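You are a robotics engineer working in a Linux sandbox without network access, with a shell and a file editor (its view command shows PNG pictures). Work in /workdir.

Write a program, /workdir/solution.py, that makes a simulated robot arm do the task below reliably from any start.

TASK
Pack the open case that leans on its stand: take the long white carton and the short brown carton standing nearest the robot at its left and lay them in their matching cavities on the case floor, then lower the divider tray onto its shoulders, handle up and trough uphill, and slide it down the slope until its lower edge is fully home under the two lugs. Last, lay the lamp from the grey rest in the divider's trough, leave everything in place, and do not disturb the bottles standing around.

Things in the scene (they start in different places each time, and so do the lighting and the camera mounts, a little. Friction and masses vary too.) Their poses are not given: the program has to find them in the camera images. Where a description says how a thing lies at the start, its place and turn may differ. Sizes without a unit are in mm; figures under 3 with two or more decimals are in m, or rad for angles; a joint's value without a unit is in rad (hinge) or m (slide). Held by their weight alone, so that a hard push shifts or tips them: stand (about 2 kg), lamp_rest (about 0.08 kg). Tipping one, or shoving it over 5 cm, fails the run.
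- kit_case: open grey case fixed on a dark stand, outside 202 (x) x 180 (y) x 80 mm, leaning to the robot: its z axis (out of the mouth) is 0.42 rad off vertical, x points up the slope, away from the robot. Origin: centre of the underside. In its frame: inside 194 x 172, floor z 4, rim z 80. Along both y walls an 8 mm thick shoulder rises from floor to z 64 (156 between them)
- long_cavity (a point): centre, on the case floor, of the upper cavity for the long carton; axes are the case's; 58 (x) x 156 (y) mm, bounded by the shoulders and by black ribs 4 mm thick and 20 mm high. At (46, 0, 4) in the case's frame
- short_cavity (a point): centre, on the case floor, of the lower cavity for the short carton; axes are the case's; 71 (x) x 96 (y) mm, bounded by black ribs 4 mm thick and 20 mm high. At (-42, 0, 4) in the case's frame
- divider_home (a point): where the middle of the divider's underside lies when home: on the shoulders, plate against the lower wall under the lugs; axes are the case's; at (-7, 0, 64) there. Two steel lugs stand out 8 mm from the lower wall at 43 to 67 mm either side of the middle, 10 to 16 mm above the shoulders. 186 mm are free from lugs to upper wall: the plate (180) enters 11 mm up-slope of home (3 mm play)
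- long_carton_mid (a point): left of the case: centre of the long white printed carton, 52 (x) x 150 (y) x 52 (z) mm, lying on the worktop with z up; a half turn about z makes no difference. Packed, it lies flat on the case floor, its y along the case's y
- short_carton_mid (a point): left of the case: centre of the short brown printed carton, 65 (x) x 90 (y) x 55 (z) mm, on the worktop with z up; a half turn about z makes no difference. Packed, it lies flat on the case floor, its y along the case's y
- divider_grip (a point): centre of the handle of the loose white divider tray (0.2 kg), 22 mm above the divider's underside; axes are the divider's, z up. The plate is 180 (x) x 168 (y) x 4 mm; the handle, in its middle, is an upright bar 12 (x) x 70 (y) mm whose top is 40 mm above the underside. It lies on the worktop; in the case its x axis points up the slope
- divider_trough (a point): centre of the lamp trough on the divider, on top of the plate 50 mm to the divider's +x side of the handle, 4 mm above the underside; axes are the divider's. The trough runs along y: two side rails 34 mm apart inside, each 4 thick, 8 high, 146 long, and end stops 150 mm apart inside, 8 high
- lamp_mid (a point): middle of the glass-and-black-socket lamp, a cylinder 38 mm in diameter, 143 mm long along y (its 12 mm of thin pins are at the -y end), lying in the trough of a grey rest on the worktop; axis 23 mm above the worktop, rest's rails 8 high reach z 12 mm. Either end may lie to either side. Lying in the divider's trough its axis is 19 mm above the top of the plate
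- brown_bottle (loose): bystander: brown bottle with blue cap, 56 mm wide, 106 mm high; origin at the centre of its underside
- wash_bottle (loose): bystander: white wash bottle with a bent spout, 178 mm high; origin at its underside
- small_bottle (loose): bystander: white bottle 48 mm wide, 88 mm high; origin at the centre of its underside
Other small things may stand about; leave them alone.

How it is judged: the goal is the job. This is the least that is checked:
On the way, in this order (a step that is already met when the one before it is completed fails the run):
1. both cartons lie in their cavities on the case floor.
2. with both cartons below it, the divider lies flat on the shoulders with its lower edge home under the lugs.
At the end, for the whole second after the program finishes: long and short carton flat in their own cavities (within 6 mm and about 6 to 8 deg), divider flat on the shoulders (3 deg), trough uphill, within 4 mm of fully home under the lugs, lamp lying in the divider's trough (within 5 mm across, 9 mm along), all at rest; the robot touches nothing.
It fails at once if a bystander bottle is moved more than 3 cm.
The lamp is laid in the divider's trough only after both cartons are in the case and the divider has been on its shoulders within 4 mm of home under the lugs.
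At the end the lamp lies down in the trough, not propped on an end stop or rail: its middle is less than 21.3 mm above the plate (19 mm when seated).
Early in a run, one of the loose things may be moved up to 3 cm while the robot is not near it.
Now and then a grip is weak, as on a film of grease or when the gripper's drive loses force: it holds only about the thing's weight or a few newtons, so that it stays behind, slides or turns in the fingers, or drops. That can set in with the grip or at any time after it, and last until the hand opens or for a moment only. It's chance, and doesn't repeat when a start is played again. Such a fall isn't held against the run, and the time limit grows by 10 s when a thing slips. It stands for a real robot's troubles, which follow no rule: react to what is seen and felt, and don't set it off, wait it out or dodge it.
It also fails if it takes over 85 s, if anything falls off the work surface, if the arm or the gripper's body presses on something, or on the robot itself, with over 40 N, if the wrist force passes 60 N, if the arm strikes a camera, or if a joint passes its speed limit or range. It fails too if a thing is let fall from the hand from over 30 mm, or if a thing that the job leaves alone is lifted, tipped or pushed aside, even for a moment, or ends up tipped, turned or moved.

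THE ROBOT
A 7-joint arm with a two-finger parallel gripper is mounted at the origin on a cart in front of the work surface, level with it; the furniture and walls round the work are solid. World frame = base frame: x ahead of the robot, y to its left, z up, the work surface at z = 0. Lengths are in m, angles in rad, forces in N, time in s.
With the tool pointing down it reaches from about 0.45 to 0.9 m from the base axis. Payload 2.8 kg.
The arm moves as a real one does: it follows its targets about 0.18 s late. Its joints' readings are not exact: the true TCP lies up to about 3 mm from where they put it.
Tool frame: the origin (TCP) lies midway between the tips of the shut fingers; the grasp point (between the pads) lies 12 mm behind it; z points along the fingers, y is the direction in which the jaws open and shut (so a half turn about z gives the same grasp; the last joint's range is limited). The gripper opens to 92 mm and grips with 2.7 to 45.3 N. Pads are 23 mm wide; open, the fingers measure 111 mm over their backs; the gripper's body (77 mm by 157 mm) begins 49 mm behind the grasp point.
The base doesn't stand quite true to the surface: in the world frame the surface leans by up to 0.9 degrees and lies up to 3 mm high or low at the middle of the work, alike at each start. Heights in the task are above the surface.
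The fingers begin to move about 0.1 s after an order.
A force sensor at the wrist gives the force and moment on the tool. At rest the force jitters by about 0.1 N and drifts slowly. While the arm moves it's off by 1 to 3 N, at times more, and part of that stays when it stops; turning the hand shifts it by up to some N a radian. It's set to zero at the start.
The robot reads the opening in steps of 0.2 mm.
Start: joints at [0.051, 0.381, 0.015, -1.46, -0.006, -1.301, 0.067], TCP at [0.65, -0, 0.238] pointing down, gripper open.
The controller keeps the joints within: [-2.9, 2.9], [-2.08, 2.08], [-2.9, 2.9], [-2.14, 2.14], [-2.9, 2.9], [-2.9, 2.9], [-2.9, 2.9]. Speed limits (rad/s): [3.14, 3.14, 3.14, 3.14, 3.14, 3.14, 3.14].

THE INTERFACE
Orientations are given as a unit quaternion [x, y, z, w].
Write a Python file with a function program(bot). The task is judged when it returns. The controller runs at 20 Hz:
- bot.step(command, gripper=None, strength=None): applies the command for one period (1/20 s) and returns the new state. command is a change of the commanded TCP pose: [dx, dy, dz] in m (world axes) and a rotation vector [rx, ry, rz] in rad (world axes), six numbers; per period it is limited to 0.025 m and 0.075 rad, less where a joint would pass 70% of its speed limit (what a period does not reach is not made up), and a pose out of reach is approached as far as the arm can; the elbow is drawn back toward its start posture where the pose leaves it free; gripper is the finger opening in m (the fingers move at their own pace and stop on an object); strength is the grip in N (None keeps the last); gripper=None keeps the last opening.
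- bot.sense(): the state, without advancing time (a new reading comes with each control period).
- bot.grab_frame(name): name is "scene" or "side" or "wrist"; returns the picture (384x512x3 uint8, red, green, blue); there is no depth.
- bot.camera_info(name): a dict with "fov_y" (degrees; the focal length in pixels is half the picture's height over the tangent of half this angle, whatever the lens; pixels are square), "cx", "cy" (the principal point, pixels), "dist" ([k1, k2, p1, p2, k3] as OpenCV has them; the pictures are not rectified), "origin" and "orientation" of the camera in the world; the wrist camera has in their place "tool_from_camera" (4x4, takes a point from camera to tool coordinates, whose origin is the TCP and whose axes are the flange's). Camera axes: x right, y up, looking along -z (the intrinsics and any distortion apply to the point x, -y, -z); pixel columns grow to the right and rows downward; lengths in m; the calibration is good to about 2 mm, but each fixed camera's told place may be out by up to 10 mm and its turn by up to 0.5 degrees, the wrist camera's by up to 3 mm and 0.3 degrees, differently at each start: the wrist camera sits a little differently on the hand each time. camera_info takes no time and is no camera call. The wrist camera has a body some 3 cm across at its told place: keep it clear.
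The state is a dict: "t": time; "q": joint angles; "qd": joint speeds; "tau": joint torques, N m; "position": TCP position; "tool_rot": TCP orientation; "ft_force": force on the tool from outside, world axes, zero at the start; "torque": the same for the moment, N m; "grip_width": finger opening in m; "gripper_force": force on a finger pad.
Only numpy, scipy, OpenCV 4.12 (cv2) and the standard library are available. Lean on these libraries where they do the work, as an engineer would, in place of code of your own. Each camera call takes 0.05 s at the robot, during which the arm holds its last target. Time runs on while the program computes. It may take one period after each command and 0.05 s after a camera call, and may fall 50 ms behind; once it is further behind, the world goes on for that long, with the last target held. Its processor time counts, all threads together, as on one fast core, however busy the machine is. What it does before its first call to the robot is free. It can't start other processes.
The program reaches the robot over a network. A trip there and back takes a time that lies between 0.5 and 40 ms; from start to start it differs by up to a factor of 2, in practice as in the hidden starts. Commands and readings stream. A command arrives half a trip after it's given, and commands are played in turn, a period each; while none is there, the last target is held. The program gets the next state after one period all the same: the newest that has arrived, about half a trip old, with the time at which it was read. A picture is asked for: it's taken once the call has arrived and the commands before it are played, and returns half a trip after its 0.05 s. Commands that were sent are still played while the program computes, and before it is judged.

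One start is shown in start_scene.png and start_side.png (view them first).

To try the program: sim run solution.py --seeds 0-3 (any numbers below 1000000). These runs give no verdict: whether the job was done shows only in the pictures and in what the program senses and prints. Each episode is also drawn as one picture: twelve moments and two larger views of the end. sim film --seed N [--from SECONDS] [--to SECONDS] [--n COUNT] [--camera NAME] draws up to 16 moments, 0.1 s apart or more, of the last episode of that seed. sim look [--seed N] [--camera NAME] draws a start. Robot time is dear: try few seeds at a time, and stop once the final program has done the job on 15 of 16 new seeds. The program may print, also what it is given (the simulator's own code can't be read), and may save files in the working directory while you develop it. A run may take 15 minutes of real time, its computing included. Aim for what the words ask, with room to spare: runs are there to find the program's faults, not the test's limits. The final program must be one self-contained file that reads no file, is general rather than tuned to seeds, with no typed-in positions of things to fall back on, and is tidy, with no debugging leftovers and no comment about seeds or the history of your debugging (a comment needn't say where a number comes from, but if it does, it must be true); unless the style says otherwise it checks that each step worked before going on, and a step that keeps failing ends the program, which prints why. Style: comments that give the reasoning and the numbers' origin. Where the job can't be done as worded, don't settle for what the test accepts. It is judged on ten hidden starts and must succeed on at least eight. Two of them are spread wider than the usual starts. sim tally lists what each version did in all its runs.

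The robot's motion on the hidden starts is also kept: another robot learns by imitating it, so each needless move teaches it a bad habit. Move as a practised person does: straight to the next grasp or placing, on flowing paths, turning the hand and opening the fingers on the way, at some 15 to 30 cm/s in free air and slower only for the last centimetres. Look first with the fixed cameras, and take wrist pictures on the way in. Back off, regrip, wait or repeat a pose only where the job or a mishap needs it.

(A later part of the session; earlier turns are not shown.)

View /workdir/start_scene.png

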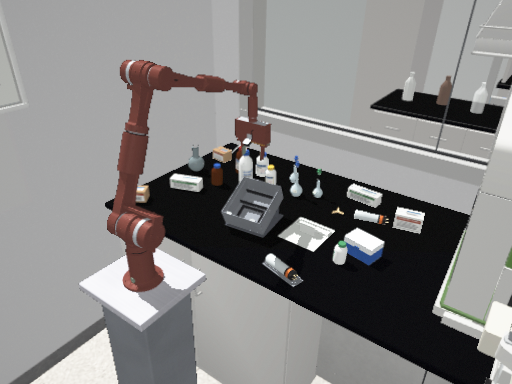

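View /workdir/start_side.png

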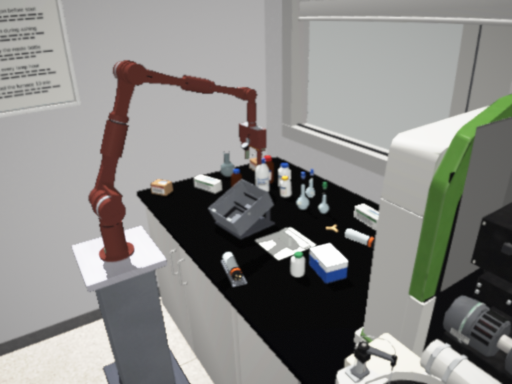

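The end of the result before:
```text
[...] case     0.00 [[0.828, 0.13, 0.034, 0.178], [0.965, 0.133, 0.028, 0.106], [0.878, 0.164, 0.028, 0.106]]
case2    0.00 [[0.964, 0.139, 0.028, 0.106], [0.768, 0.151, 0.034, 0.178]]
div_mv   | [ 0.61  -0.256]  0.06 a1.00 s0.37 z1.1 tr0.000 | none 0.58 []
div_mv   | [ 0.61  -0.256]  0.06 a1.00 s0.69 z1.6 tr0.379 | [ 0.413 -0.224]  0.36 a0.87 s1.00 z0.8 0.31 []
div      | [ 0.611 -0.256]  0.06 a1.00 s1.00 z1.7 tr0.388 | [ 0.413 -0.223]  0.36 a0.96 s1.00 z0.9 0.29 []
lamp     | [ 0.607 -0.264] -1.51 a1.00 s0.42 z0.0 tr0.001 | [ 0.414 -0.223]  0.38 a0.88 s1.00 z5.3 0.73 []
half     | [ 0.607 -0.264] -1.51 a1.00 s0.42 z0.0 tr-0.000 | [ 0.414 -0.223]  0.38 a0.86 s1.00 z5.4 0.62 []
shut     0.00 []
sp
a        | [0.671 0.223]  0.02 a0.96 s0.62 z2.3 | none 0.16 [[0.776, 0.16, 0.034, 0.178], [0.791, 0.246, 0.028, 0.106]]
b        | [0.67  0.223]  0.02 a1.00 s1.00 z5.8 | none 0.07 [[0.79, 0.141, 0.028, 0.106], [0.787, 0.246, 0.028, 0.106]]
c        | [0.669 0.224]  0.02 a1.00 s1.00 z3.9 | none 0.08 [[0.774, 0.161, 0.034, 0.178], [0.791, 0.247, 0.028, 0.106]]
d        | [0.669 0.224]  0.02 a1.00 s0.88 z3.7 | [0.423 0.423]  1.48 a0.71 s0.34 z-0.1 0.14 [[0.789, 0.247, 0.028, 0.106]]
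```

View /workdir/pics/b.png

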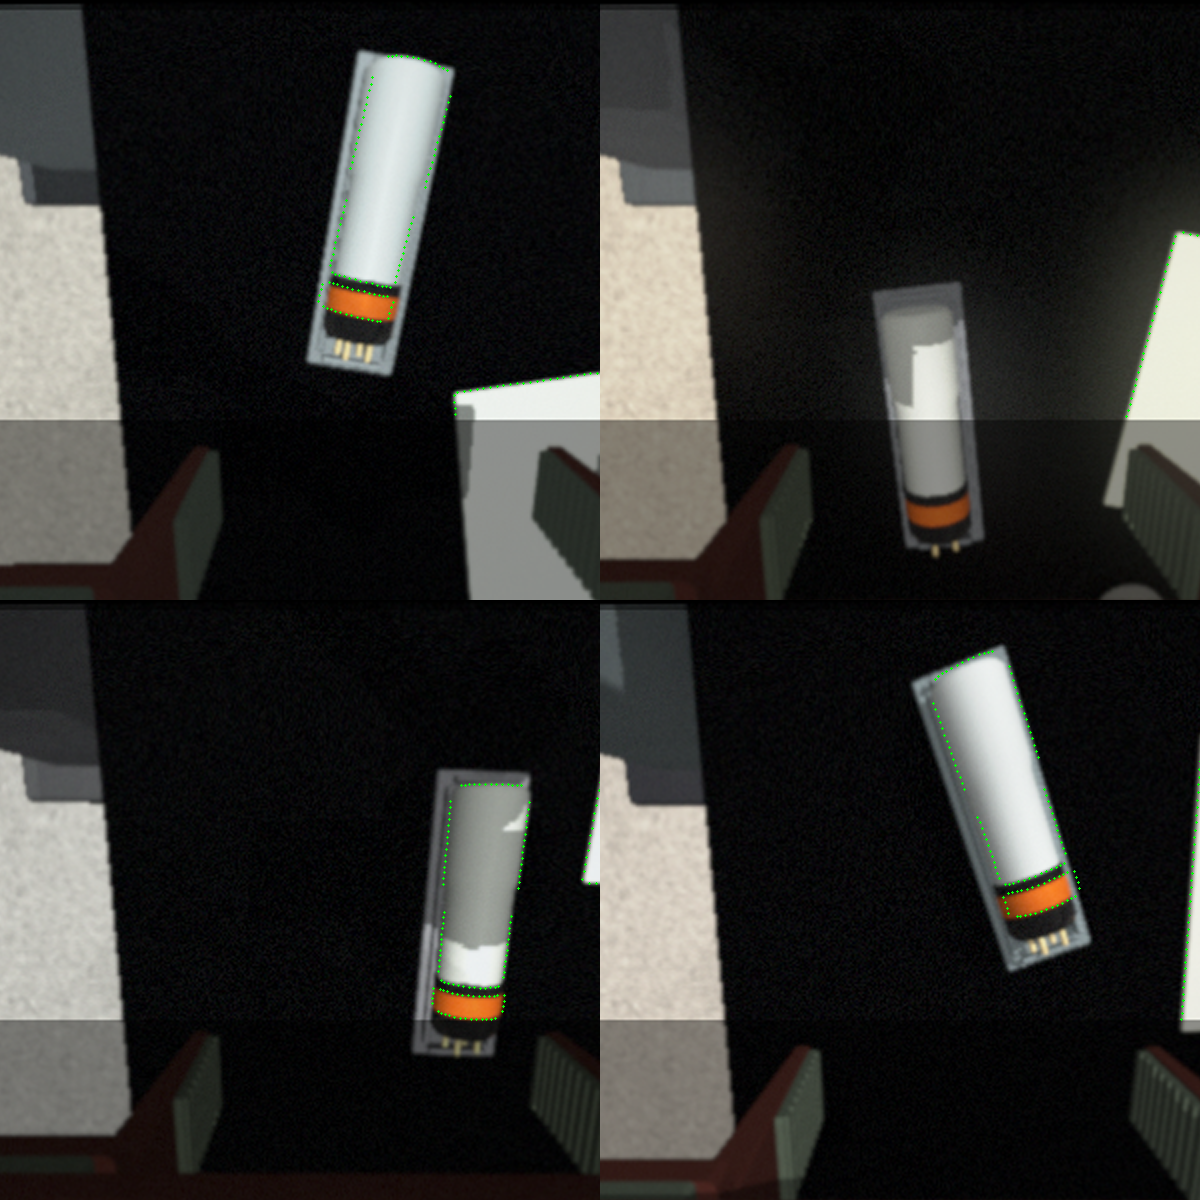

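```bash
cd /workdir; python3 - <<'E'
s=open('p1_vision.py').read()
s=s.replace('''            boxes = hand_boxes(opening)
            self.free[int(self.project(apply(tool, (0.0385, 0, -0.061)))[1]) - 6:] = 0
            for box in boxes[1:]:''','''            # The body cuts off the picture just behind the slides.
            self.free[int(self.project(apply(tool, (0.0115, 0, -0.066)))[1]):] = 0
            for box in hand_boxes(opening)[1:]:''')
a=s.index('class LampShape');b=s.index('def case_shape')
s=s[:a]+'''class LampShape(Blocks):
    """The lamp's outline; its steps, and its rest's base, were measured in wrist pictures.
    In the rest, glass against grey is faint, so the base's long edges stand in for its sides."""

    SIDES = ((22, 66, 19), (-26, 8, 17.3), (-45, -34, 19))  # y from, y to, radius
    RINGS = ((-28.6, 1), (-33.3, -1), (-46, 1))  # y, and the brighter way along the axis
    BAND_Y = -0.040  # middle of the orange band

    def __init__(self, in_rest=False):
        super().__init__([((-13, -60, -13), (13, 71.5, 19))])
        self.corners = grid((-19, 19), (-71.5, 71.5), (-19, 19)) * MM
        self.in_rest = in_rest
        self.add_box_edges(((-25, -70, -23), (25, 70, -19)), LIGHT, (1,), step=4)

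    def outline(self, eye):
        def radial(angle):
            return np.c_[np.sin(angle), np.zeros_like(angle), np.cos(angle)]

        facing = np.arctan2(eye[0], eye[2])
        arc = facing + span(0.9, 0.15)
        out, tangent = radial(arc), radial(arc + np.pi / 2)
        parts = [((out * 19 + Y * y) * MM, tangent, Y * way) for y, way in self.RINGS]
        if eye[1] < 0.08:  # from further along, the end face shows and blurs this edge
            parts.append(((out * 17.5 + Y * 71) * MM, tangent, -Y))
        if self.in_rest:
            parts.append(super().outline(eye))
        else:
            graze = np.arccos(0.019 / max(np.hypot(eye[0], eye[2]), 0.02))
            for y0, y1, radius in self.SIDES:
                for out in radial(facing + np.array([-graze, graze])):
                    parts.append(((out * radius + np.outer(np.arange(y0, y1, 3), Y)) * MM, Y, -out))
        return tuple(np.concatenate([np.broadcast_to(part[k], part[0].shape) for part in parts])
                     for k in range(3))


'''+s[b:]
s=s.replace('''    return (low > 95) & (low > 0.75 * high)''','''    return np.clip(low / 100 - 0.7, 0, 1) * (low > 0.75 * high)  # a grey wall counts for less''')
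s=s.replace('''    hit = (thing.colour(sample(view.rgb, uv)) & (sample(view.free, uv) > 0)).ravel()
''','''    amount = (thing.colour(sample(view.rgb, uv)) * sample(view.free, uv)).astype(np.float32)
    hit = amount.ravel() > 0
''').replace("hit = hit.reshape(uv.shape[:2]).astype(np.float32)\n    near, around = (cv2.GaussianBlur(hit,","amount *= hit.reshape(amount.shape)\n    near, around = (cv2.GaussianBlur(amount,")
s=s.replace("count=4","count=6").replace("score.max() > 0.07","score.max() > 0.04")
s=s.replace("(thing.colour(sample(view.rgb, uv)) & free).sum() >= 0.25 * free.sum()","((thing.colour(sample(view.rgb, uv)) > 0) & free).sum() >= 0.15 * free.sum()").replace("(labels and glare take up to 3/4 of it)","(labels and glare can take most of it)")
s=s.replace("(r > 90) & (g > 0.33 * r) & (g < 0.68 * r) & (b < 0.36 * r)","(r > 70) & (g > 0.33 * r) & (g < 0.7 * r) & (b < 0.45 * r) & (b < 0.72 * g)")
s=s.replace('''def is_blue''','''def is_amber(rgb):
    r, g, b = np.moveaxis(rgb, -1, 0)
    return (r > 25) & (g < 0.65 * r) & (b < 0.5 * r)


def is_blue''')
a=s.index('def find_bottles')
s=s[:a]+'''def find_bottles(view):
    """The tall bottles by their blue caps, as (x, y, radius, height). The colour of the
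    shoulder under a cap tells the wash bottle from the brown one, and so gives its height."""
    caps = cv2.morphologyEx(is_blue(view.rgb) * view.free, cv2.MORPH_CLOSE, np.ones((11, 11)))
    around = np.linspace(0, 2 * np.pi, 24, endpoint=False)
    bottles = []
    for contour in cv2.findContours(caps, cv2.RETR_EXTERNAL, cv2.CHAIN_APPROX_NONE)[0]:
        centre, size, _ = cv2.minAreaRect(contour)
        if min(size) < 18 or max(size) > 1.8 * min(size):  # print on a label
            continue
        for radius, height, colour in ((0.034, 0.178, is_white), (0.028, 0.106, is_amber)):
            cap = view.on_plane(np.array(centre), height - 0.005)
            width = min(size) / view.focal * ((cap - view.eye) @ view.pose[:3, 2])
            shoulder = cap + np.c_[0.022 * np.cos(around), 0.022 * np.sin(around), np.full(24, -0.03)]
            share = np.mean(colour(sample(view.rgb, view.project(shoulder)[None])) > 0)
            if 0.026 < width < 0.044 and share > 0.3:  # both caps are about 32 mm across
                bottles.append((cap[0], cap[1], radius, height))
    return bottles
'''
open('p1_vision.py','w').write(s)
E
sed -i 's/LampShape(),/LampShape(True),/' things.txt
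OMP_NUM_THREADS=1 python3 t2.py | awk 'NR%4!=0' | cut -c1-180;  OMP_NUM_THREADS=1 python3 t3.py | grep -v 'shut\|0.00 \[\]'
```

View /workdir/pics/b.png

```text
seed 0
[ 0.666 -0.09 ] -0.20 a0.77 s1.00 | [0.636 0.248]  0.16 a1.00 s1.00 | [0.438 0.334] -0.20 a1.00 s1.00 | [ 0.543 -0.395]  0.14 a1.00 s1.00 | [ 0.394 -0.227] -0.15 a0.99 s1.00 0.23 0
[ 0.649 -0.1  ] -0.20 a0.65 s1.00 | [0.617 0.239]  0.16 a1.00 s0.94 | [0.419 0.32 ] -0.20 a1.00 s1.00 | [ 0.531 -0.398]  0.14 a0.82 s1.00 | [ 0.381 -0.234] -0.14 a0.86 s1.00 0.13 0
seed 1
[ 0.638 -0.054]  0.18 a0.81 s1.00 | [0.631 0.185] -0.25 a1.00 s0.93 | [0.475 0.282] -0.32 a1.00 s1.00 | [ 0.586 -0.322] -0.15 a1.00 s1.00 | [ 0.375 -0.34 ]  0.12 a0.97 s1.00 0.16 0
[ 0.629 -0.08 ]  0.17 a0.60 s1.00 | [0.624 0.162] -0.27 a0.94 s0.57 | [0.468 0.252] -0.32 a1.00 s1.00 | [ 0.577 -0.343] -0.15 a0.90 s1.00 | [ 0.37  -0.358]  0.13 a0.87 s1.00 0.17 0
seed 2
[ 0.637 -0.032] -0.16 a0.77 s1.00 | [0.554 0.353] -0.35 a1.00 s1.00 | [0.398 0.463] -0.20 a0.87 s0.77 | [ 0.515 -0.377]  0.19 a1.00 s1.00 | [ 0.394 -0.185]  0.21 a0.99 s1.00 0.18 0
[ 0.652 -0.021] -0.18 a0.55 s1.00 | [0.563 0.36 ] -0.34 a1.00 s1.00 | [0.402 0.473]  0.03 a0.75 s1.00 | [ 0.527 -0.372]  0.20 a0.95 s1.00 | [ 0.406 -0.18 ]  0.22 a0.84 s1.00 0.17 0
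seed 3
[0.558 0.057]  0.05 a0.82 s1.00 | [0.574 0.291] -0.36 a1.00 s0.78 | [0.438 0.263]  0.06 a0.98 s1.00 | [ 0.617 -0.182] -0.08 a1.00 s1.00 | [ 0.349 -0.259] -0.26 a0.99 s1.00 0.16 0.4
[0.562 0.03 ]  0.02 a0.58 s1.00 | [0.573 0.267] -0.43 a0.97 s0.49 | [0.446 0.24 ]  0.07 a0.98 s0.94 | [ 0.617 -0.201] -0.09 a1.00 s1.00 | [ 0.353 -0.274] -0.26 a0.84 s1.00 0.15 0.8
seed 4
[0.57  0.053] -0.15 a0.83 s1.00 | [0.53  0.435]  0.25 a1.00 s1.00 | [0.354 0.286] -0.10 a1.00 s1.00 | [ 0.566 -0.192]  0.19 a1.00 s1.00 | [ 0.361 -0.228]  0.05 a0.99 s1.00 0.17 0.5
[0.572 0.039] -0.16 a0.66 s1.00 | [0.535 0.43 ]  0.24 a0.95 s1.00 | [0.359 0.281] -0.08 a1.00 s1.00 | [ 0.566 -0.204]  0.18 a1.00 s1.00 | [ 0.363 -0.238]  0.05 a0.85 s1.00 0.11 0.4
seed 5
[0.623 0.114] -0.08 a0.80 s1.00 | [0.389 0.31 ] -0.38 a0.98 s1.00 | [0.545 0.448]  0.02 a0.94 s1.00 | [ 0.598 -0.179] -0.03 a1.00 s1.00 | [ 0.441 -0.283] -0.01 a0.97 s1.00 0.16 0.4
[0.45  0.187] -0.39 a0.28 s1.00 | [0.646 0.338] -0.96 a0.76 s0.67 | [0.558 0.473] -0.20 a0.83 s0.28 | [ 0.602 -0.173] -0.05 a1.00 s1.00 | [ 0.444 -0.274] -0.01 a0.82 s1.00 0.17 0.8
seed 6
[0.59  0.064] -0.04 a0.84 s1.00 | [0.466 0.407] -0.19 a1.00 s1.00 | [0.621 0.258] -0.15 a1.00 s0.51 | [ 0.563 -0.209] -0.18 a1.00 s1.00 | [ 0.35  -0.335] -0.27 a0.99 s1.00 0.17 0.5
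[0.594 0.054] -0.05 a0.64 s1.00 | [0.474 0.396] -0.24 a0.92 s1.00 | none | [ 0.561 -0.216] -0.19 a1.00 s1.00 | [ 0.35  -0.339] -0.27 a0.81 s1.00 0.18 0.60 
seed 7
[0.502 0.001] -0.12 a0.85 s1.00 | [0.404 0.456]  0.07 a0.85 s0.63 | [0.405 0.428] -0.09 a1.00 s0.80 | [ 0.538 -0.394]  0.19 a1.00 s1.00 | [ 0.374 -0.303] -0.26 a0.98 s1.00 0.15 0.7
[0.5   0.006] -0.12 a0.75 s1.00 | [0.738 0.432] -0.27 a0.90 s0.73 | [0.399 0.437] -0.07 a0.92 s1.00 | [ 0.54  -0.386]  0.21 a0.90 s1.00 | [ 0.374 -0.294] -0.25 a0.84 s1.00 0.18 0.6
seed 8
[0.568 0.021]  0.13 a0.82 s1.00 | [0.429 0.256] -0.16 a1.00 s1.00 | [0.624 0.305] -0.39 a1.00 s1.00 | [ 0.599 -0.28 ] -0.10 a1.00 s1.00 | [ 0.427 -0.35 ] -0.02 a0.98 s1.00 0.16 0.4
[ 0.553 -0.005]  0.11 a0.66 s1.00 | [0.418 0.234] -0.18 a0.78 s1.00 | [0.603 0.278] -0.42 a0.98 s0.57 | [ 0.579 -0.299] -0.10 a1.00 s1.00 | [ 0.41  -0.367] -0.03 a0.85 s1.00 0.17 0
seed 9
[ 0.601 -0.015]  0.11 a0.82 s1.00 | [0.337 0.408]  0.17 a1.00 s0.38 | [0.553 0.413]  0.01 a1.00 s1.00 | [ 0.513 -0.327] -0.08 a1.00 s1.00 | [ 0.349 -0.229]  0.08 a0.98 s1.00 0.13 0
[ 0.581 -0.027]  0.11 a0.73 s1.00 | [0.311 0.393]  0.22 a0.98 s1.00 | [0.528 0.399] -0.01 a0.92 s1.00 | [ 0.495 -0.333] -0.07 a0.93 s1.00 | [ 0.334 -0.237]  0.08 a0.87 s1.00 0.13 0
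seed 10
[0.619 0.043] -0.14 a0.64 s1.00 | [0.607 0.351]  0.20 a1.00 s1.00 | [0.372 0.382]  0.43 a1.00 s0.61 | [ 0.599 -0.204] -0.15 a1.00 s1.00 | [ 0.395 -0.266] -0.20 a0.99 s1.00 0.18 0.6
[0.6   0.049] -0.14 a0.50 s1.00 | [0.586 0.356]  0.23 a1.00 s0.71 | [0.352 0.389]  0.40 a0.90 s1.00 | [ 0.58 -0.2 ] -0.15 a1.00 s1.00 | [ 0.378 -0.258] -0.20 a0.85 s1.00 0.18 0.46 
seed 11
[0.481 0.085] -0.18 a0.71 s1.00 | [0.409 0.386]  0.12 a0.97 s0.93 | [0.508 0.322]  0.04 a0.84 s0.69 | [ 0.584 -0.26 ]  0.07 a1.00 s1.00 | [ 0.387 -0.23 ]  0.38 a0.98 s1.00 0.17 0.5
[0.487 0.009] -0.21 a0.29 s1.00 | [0.434 0.416]  0.12 a0.97 s1.00 | [0.544 0.364]  0.88 a0.52 s0.74 | [ 0.609 -0.244]  0.06 a1.00 s1.00 | [ 0.411 -0.209]  0.40 a0.88 s1.00 0.15 0.6
sv0
cart_mv  | [0.633 0.248]  0.16 a1.00 s1.00 z3.6 | [0.432 0.33 ] -0.21 a1.00 s1.00 z2.3 0.27 [[0.735, 0.064, 0.034, 0.178]]
cart_mv  | [0.631 0.249]  0.16 a1.00 s1.00 z2.6 | [0.431 0.33 ] -0.20 a1.00 s1.00 z2.5 0.18 []
cart_mv  | [0.631 0.249]  0.16 a1.00 s0.87 z2.3 | [0.43  0.331] -0.20 a1.00 s1.00 z1.2 0.17 []
cart     | [0.63  0.249]  0.16 a1.00 s0.75 z1.8 | [0.431 0.331] -0.21 a1.00 s1.00 z3.5 0.16 []
case_mv  0.00 [[0.731, 0.067, 0.034, 0.178], [0.842, 0.145, 0.028, 0.106]]
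case_mv  0.00 [[0.736, 0.065, 0.034, 0.178], [0.824, 0.137, 0.034, 0.178], [0.841, 0.142, 0.028, 0.106]]
case     0.00 [[0.735, 0.065, 0.034, 0.178], [0.846, 0.136, 0.028, 0.106]]
case2    0.00 [[0.818, 0.115, 0.034, 0.178]]
div_mv   | [ 0.547 -0.391]  0.14 a0.98 s0.40 z0.9 tr0.000 | none 0.44 []
div_mv   | [ 0.547 -0.391]  0.14 a1.00 s0.70 z3.2 tr0.135 | [ 0.397 -0.224] -0.16 a0.86 s1.00 z3.2 0.22 []
div      | [ 0.548 -0.391]  0.14 a1.00 s1.00 z3.0 tr0.103 | [ 0.397 -0.225] -0.16 a0.93 s1.00 z1.2 0.22 []
lamp     | [ 0.548 -0.394]  0.14 a1.00 s0.69 z1.4 tr0.475 | [ 0.397 -0.226] -0.16 a0.99 s1.00 z3.4 0.24 []
half     | [ 0.548 -0.394]  0.14 a1.00 s0.54 z1.4 tr0.476 | [ 0.397 -0.226] -0.16 a0.99 s1.00 z3.3 0.27 []
sv1
cart_mv  | [0.626 0.186] -0.25 a1.00 s1.00 z4.1 | [0.469 0.282] -0.32 a1.00 s1.00 z1.2 0.22 []
cart_mv  | [0.625 0.186] -0.26 a1.00 s0.95 z0.5 | [0.468 0.282] -0.33 a0.96 s1.00 z0.7 0.22 [[0.753, 0.273, 0.028, 0.106]]
cart_mv  | [0.625 0.185] -0.26 a0.97 s0.79 z0.3 | [0.468 0.281] -0.33 a1.00 s1.00 z1.2 0.20 [[0.747, 0.271, 0.028, 0.106]]
cart     | [0.648 0.168] -0.27 a0.64 s0.60 z0.5 | [0.469 0.28 ] -0.33 a0.96 s1.00 z0.9 0.61 [[0.747, 0.267, 0.028, 0.106]]
case_mv  0.00 [[0.754, 0.266, 0.028, 0.106]]
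case_mv  0.00 [[0.755, 0.268, 0.028, 0.106]]
case_mv  0.00 [[0.756, 0.267, 0.028, 0.106]]
case2    0.00 [[0.792, 0.118, 0.034, 0.178]]
div_mv   | [ 0.582 -0.326] -0.15 a1.00 s0.63 z0.9 tr0.223 | none 0.14 []
div_mv   | [ 0.584 -0.325] -0.15 a1.00 s0.91 z1.6 tr0.408 | [ 0.374 -0.34 ]  0.11 a0.97 s0.47 z0.2 0.19 []
div      | [ 0.584 -0.325] -0.15 a1.00 s0.91 z1.6 tr0.395 | [ 0.374 -0.34 ]  0.12 a0.99 s0.91 z0.5 0.18 []
lamp     | [ 0.585 -0.327] -0.15 a1.00 s0.60 z1.1 tr0.406 | [ 0.374 -0.341]  0.11 a0.95 s1.00 z1.8 0.18 []
half     | [ 0.585 -0.327] -0.15 a1.00 s0.68 z1.3 tr0.398 | [ 0.374 -0.341]  0.11 a0.95 s0.87 z1.4 0.18 []
sv2
cart_mv  | [0.405 0.319] -0.38 a1.00 s1.00 z0.5 | [0.563 0.461]  0.05 a0.94 s0.48 z0.8 0.15 []
cart_mv  | [0.403 0.323] -0.38 a1.00 s1.00 z0.9 | [0.575 0.451] -1.52 a0.96 s0.25 z0.0 0.15 []
cart_mv  | [0.403 0.323] -0.39 a0.98 s1.00 z1.2 | [0.562 0.463]  0.04 a0.98 s0.51 z0.4 0.14 []
cart     | [0.402 0.323] -0.39 a1.00 s1.00 z1.0 | [0.563 0.462]  0.03 a0.96 s0.72 z-0.3 0.14 []
case_mv  0.00 [[0.754, 0.329, 0.028, 0.106]]
case_mv  0.00 [[0.82, 0.153, 0.034, 0.178]]
case2    0.00 [[0.819, 0.118, 0.034, 0.178]]
div_mv   | [ 0.608 -0.175] -0.05 a1.00 s1.00 z1.8 tr0.370 | none 0.13 []
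div_mv   | [ 0.61  -0.176] -0.05 a1.00 s1.00 z1.5 tr0.401 | [ 0.452 -0.276] -0.04 a0.98 s0.88 z0.9 0.20 []
div      | [ 0.61  -0.176] -0.05 a1.00 s0.71 z1.3 tr0.389 | [ 0.452 -0.277] -0.03 a0.98 s1.00 z0.7 0.23 []
lamp     | [ 0.606 -0.172] -1.62 a1.00 s0.41 z0.1 tr0.002 | [ 0.452 -0.279] -0.04 a0.97 s1.00 z1.2 0.33 []
half     | [ 0.606 -0.172] -1.62 a1.00 s0.41 z0.1 tr0.002 | [ 0.452 -0.279] -0.04 a0.95 s1.00 z1.2 0.32 []
sv3
cart_mv  | [0.54  0.159]  1.38 a0.84 s0.71 z0.3 | [0.536 0.334]  0.12 a0.77 s1.00 z4.5 0.52 []
cart_mv  | [0.442 0.384]  0.10 a0.69 s0.96 z1.0 | [0.534 0.337]  0.14 a0.92 s1.00 z9.0 0.46 [[0.717, 0.319, 0.028, 0.106]]
cart_mv  | [0.443 0.382]  0.12 a1.00 s1.00 z3.1 | [0.536 0.338]  0.13 a1.00 s1.00 z1.5 0.13 [[0.717, 0.318, 0.028, 0.106]]
cart     | [0.444 0.382]  0.12 a1.00 s1.00 z2.4 | [0.536 0.337]  0.13 a0.98 s1.00 z1.3 0.13 [[0.717, 0.316, 0.028, 0.106]]
case_mv  0.00 [[0.721, 0.314, 0.028, 0.106]]
case_mv  0.00 [[0.776, 0.147, 0.034, 0.178], [0.723, 0.313, 0.028, 0.106]]
case     0.00 [[0.828, 0.13, 0.034, 0.178], [0.763, 0.153, 0.034, 0.178]]
case2    0.00 [[0.821, 0.115, 0.034, 0.178], [0.768, 0.151, 0.034, 0.178]]
div_mv   | [ 0.608 -0.255]  0.06 a1.00 s0.99 z3.3 tr0.344 | none 0.11 []
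div_mv   | [ 0.61  -0.256]  0.06 a1.00 s0.94 z2.6 tr0.377 | [ 0.416 -0.223]  0.36 a0.95 s1.00 z6.9 0.20 []
div      | [ 0.611 -0.256]  0.06 a1.00 s1.00 z1.8 tr0.388 | [ 0.415 -0.223]  0.37 a0.89 s1.00 z1.9 0.18 []
lamp     | [ 0.611 -0.258]  0.06 a1.00 s0.60 z2.1 tr-0.003 | [ 0.413 -0.223]  0.36 a0.95 s1.00 z3.6 0.24 []
half     | [ 0.611 -0.258]  0.06 a1.00 s0.60 z2.0 tr-0.003 | [ 0.413 -0.223]  0.36 a0.95 s1.00 z3.6 0.19 []
sp
a        | [0.671 0.223]  0.02 a0.97 s0.90 z4.6 | none 0.15 [[0.776, 0.16, 0.034, 0.178], [0.791, 0.246, 0.028, 0.106]]
b        | [0.67  0.223]  0.02 a1.00 s1.00 z5.8 | [0.415 0.449] -0.14 a0.40 s0.34 z0.0 0.13 [[0.787, 0.246, 0.028, 0.106]]
c        | [0.669 0.224]  0.02 a1.00 s1.00 z3.9 | none 0.08 [[0.774, 0.161, 0.034, 0.178], [0.791, 0.247, 0.028, 0.106]]
d        | [0.668 0.224]  0.02 a1.00 s1.00 z4.9 | [0.423 0.423]  1.48 a0.71 s0.34 z-0.1 0.15 [[0.774, 0.161, 0.034, 0.178], [0.789, 0.247, 0.028, 0.106]]
```

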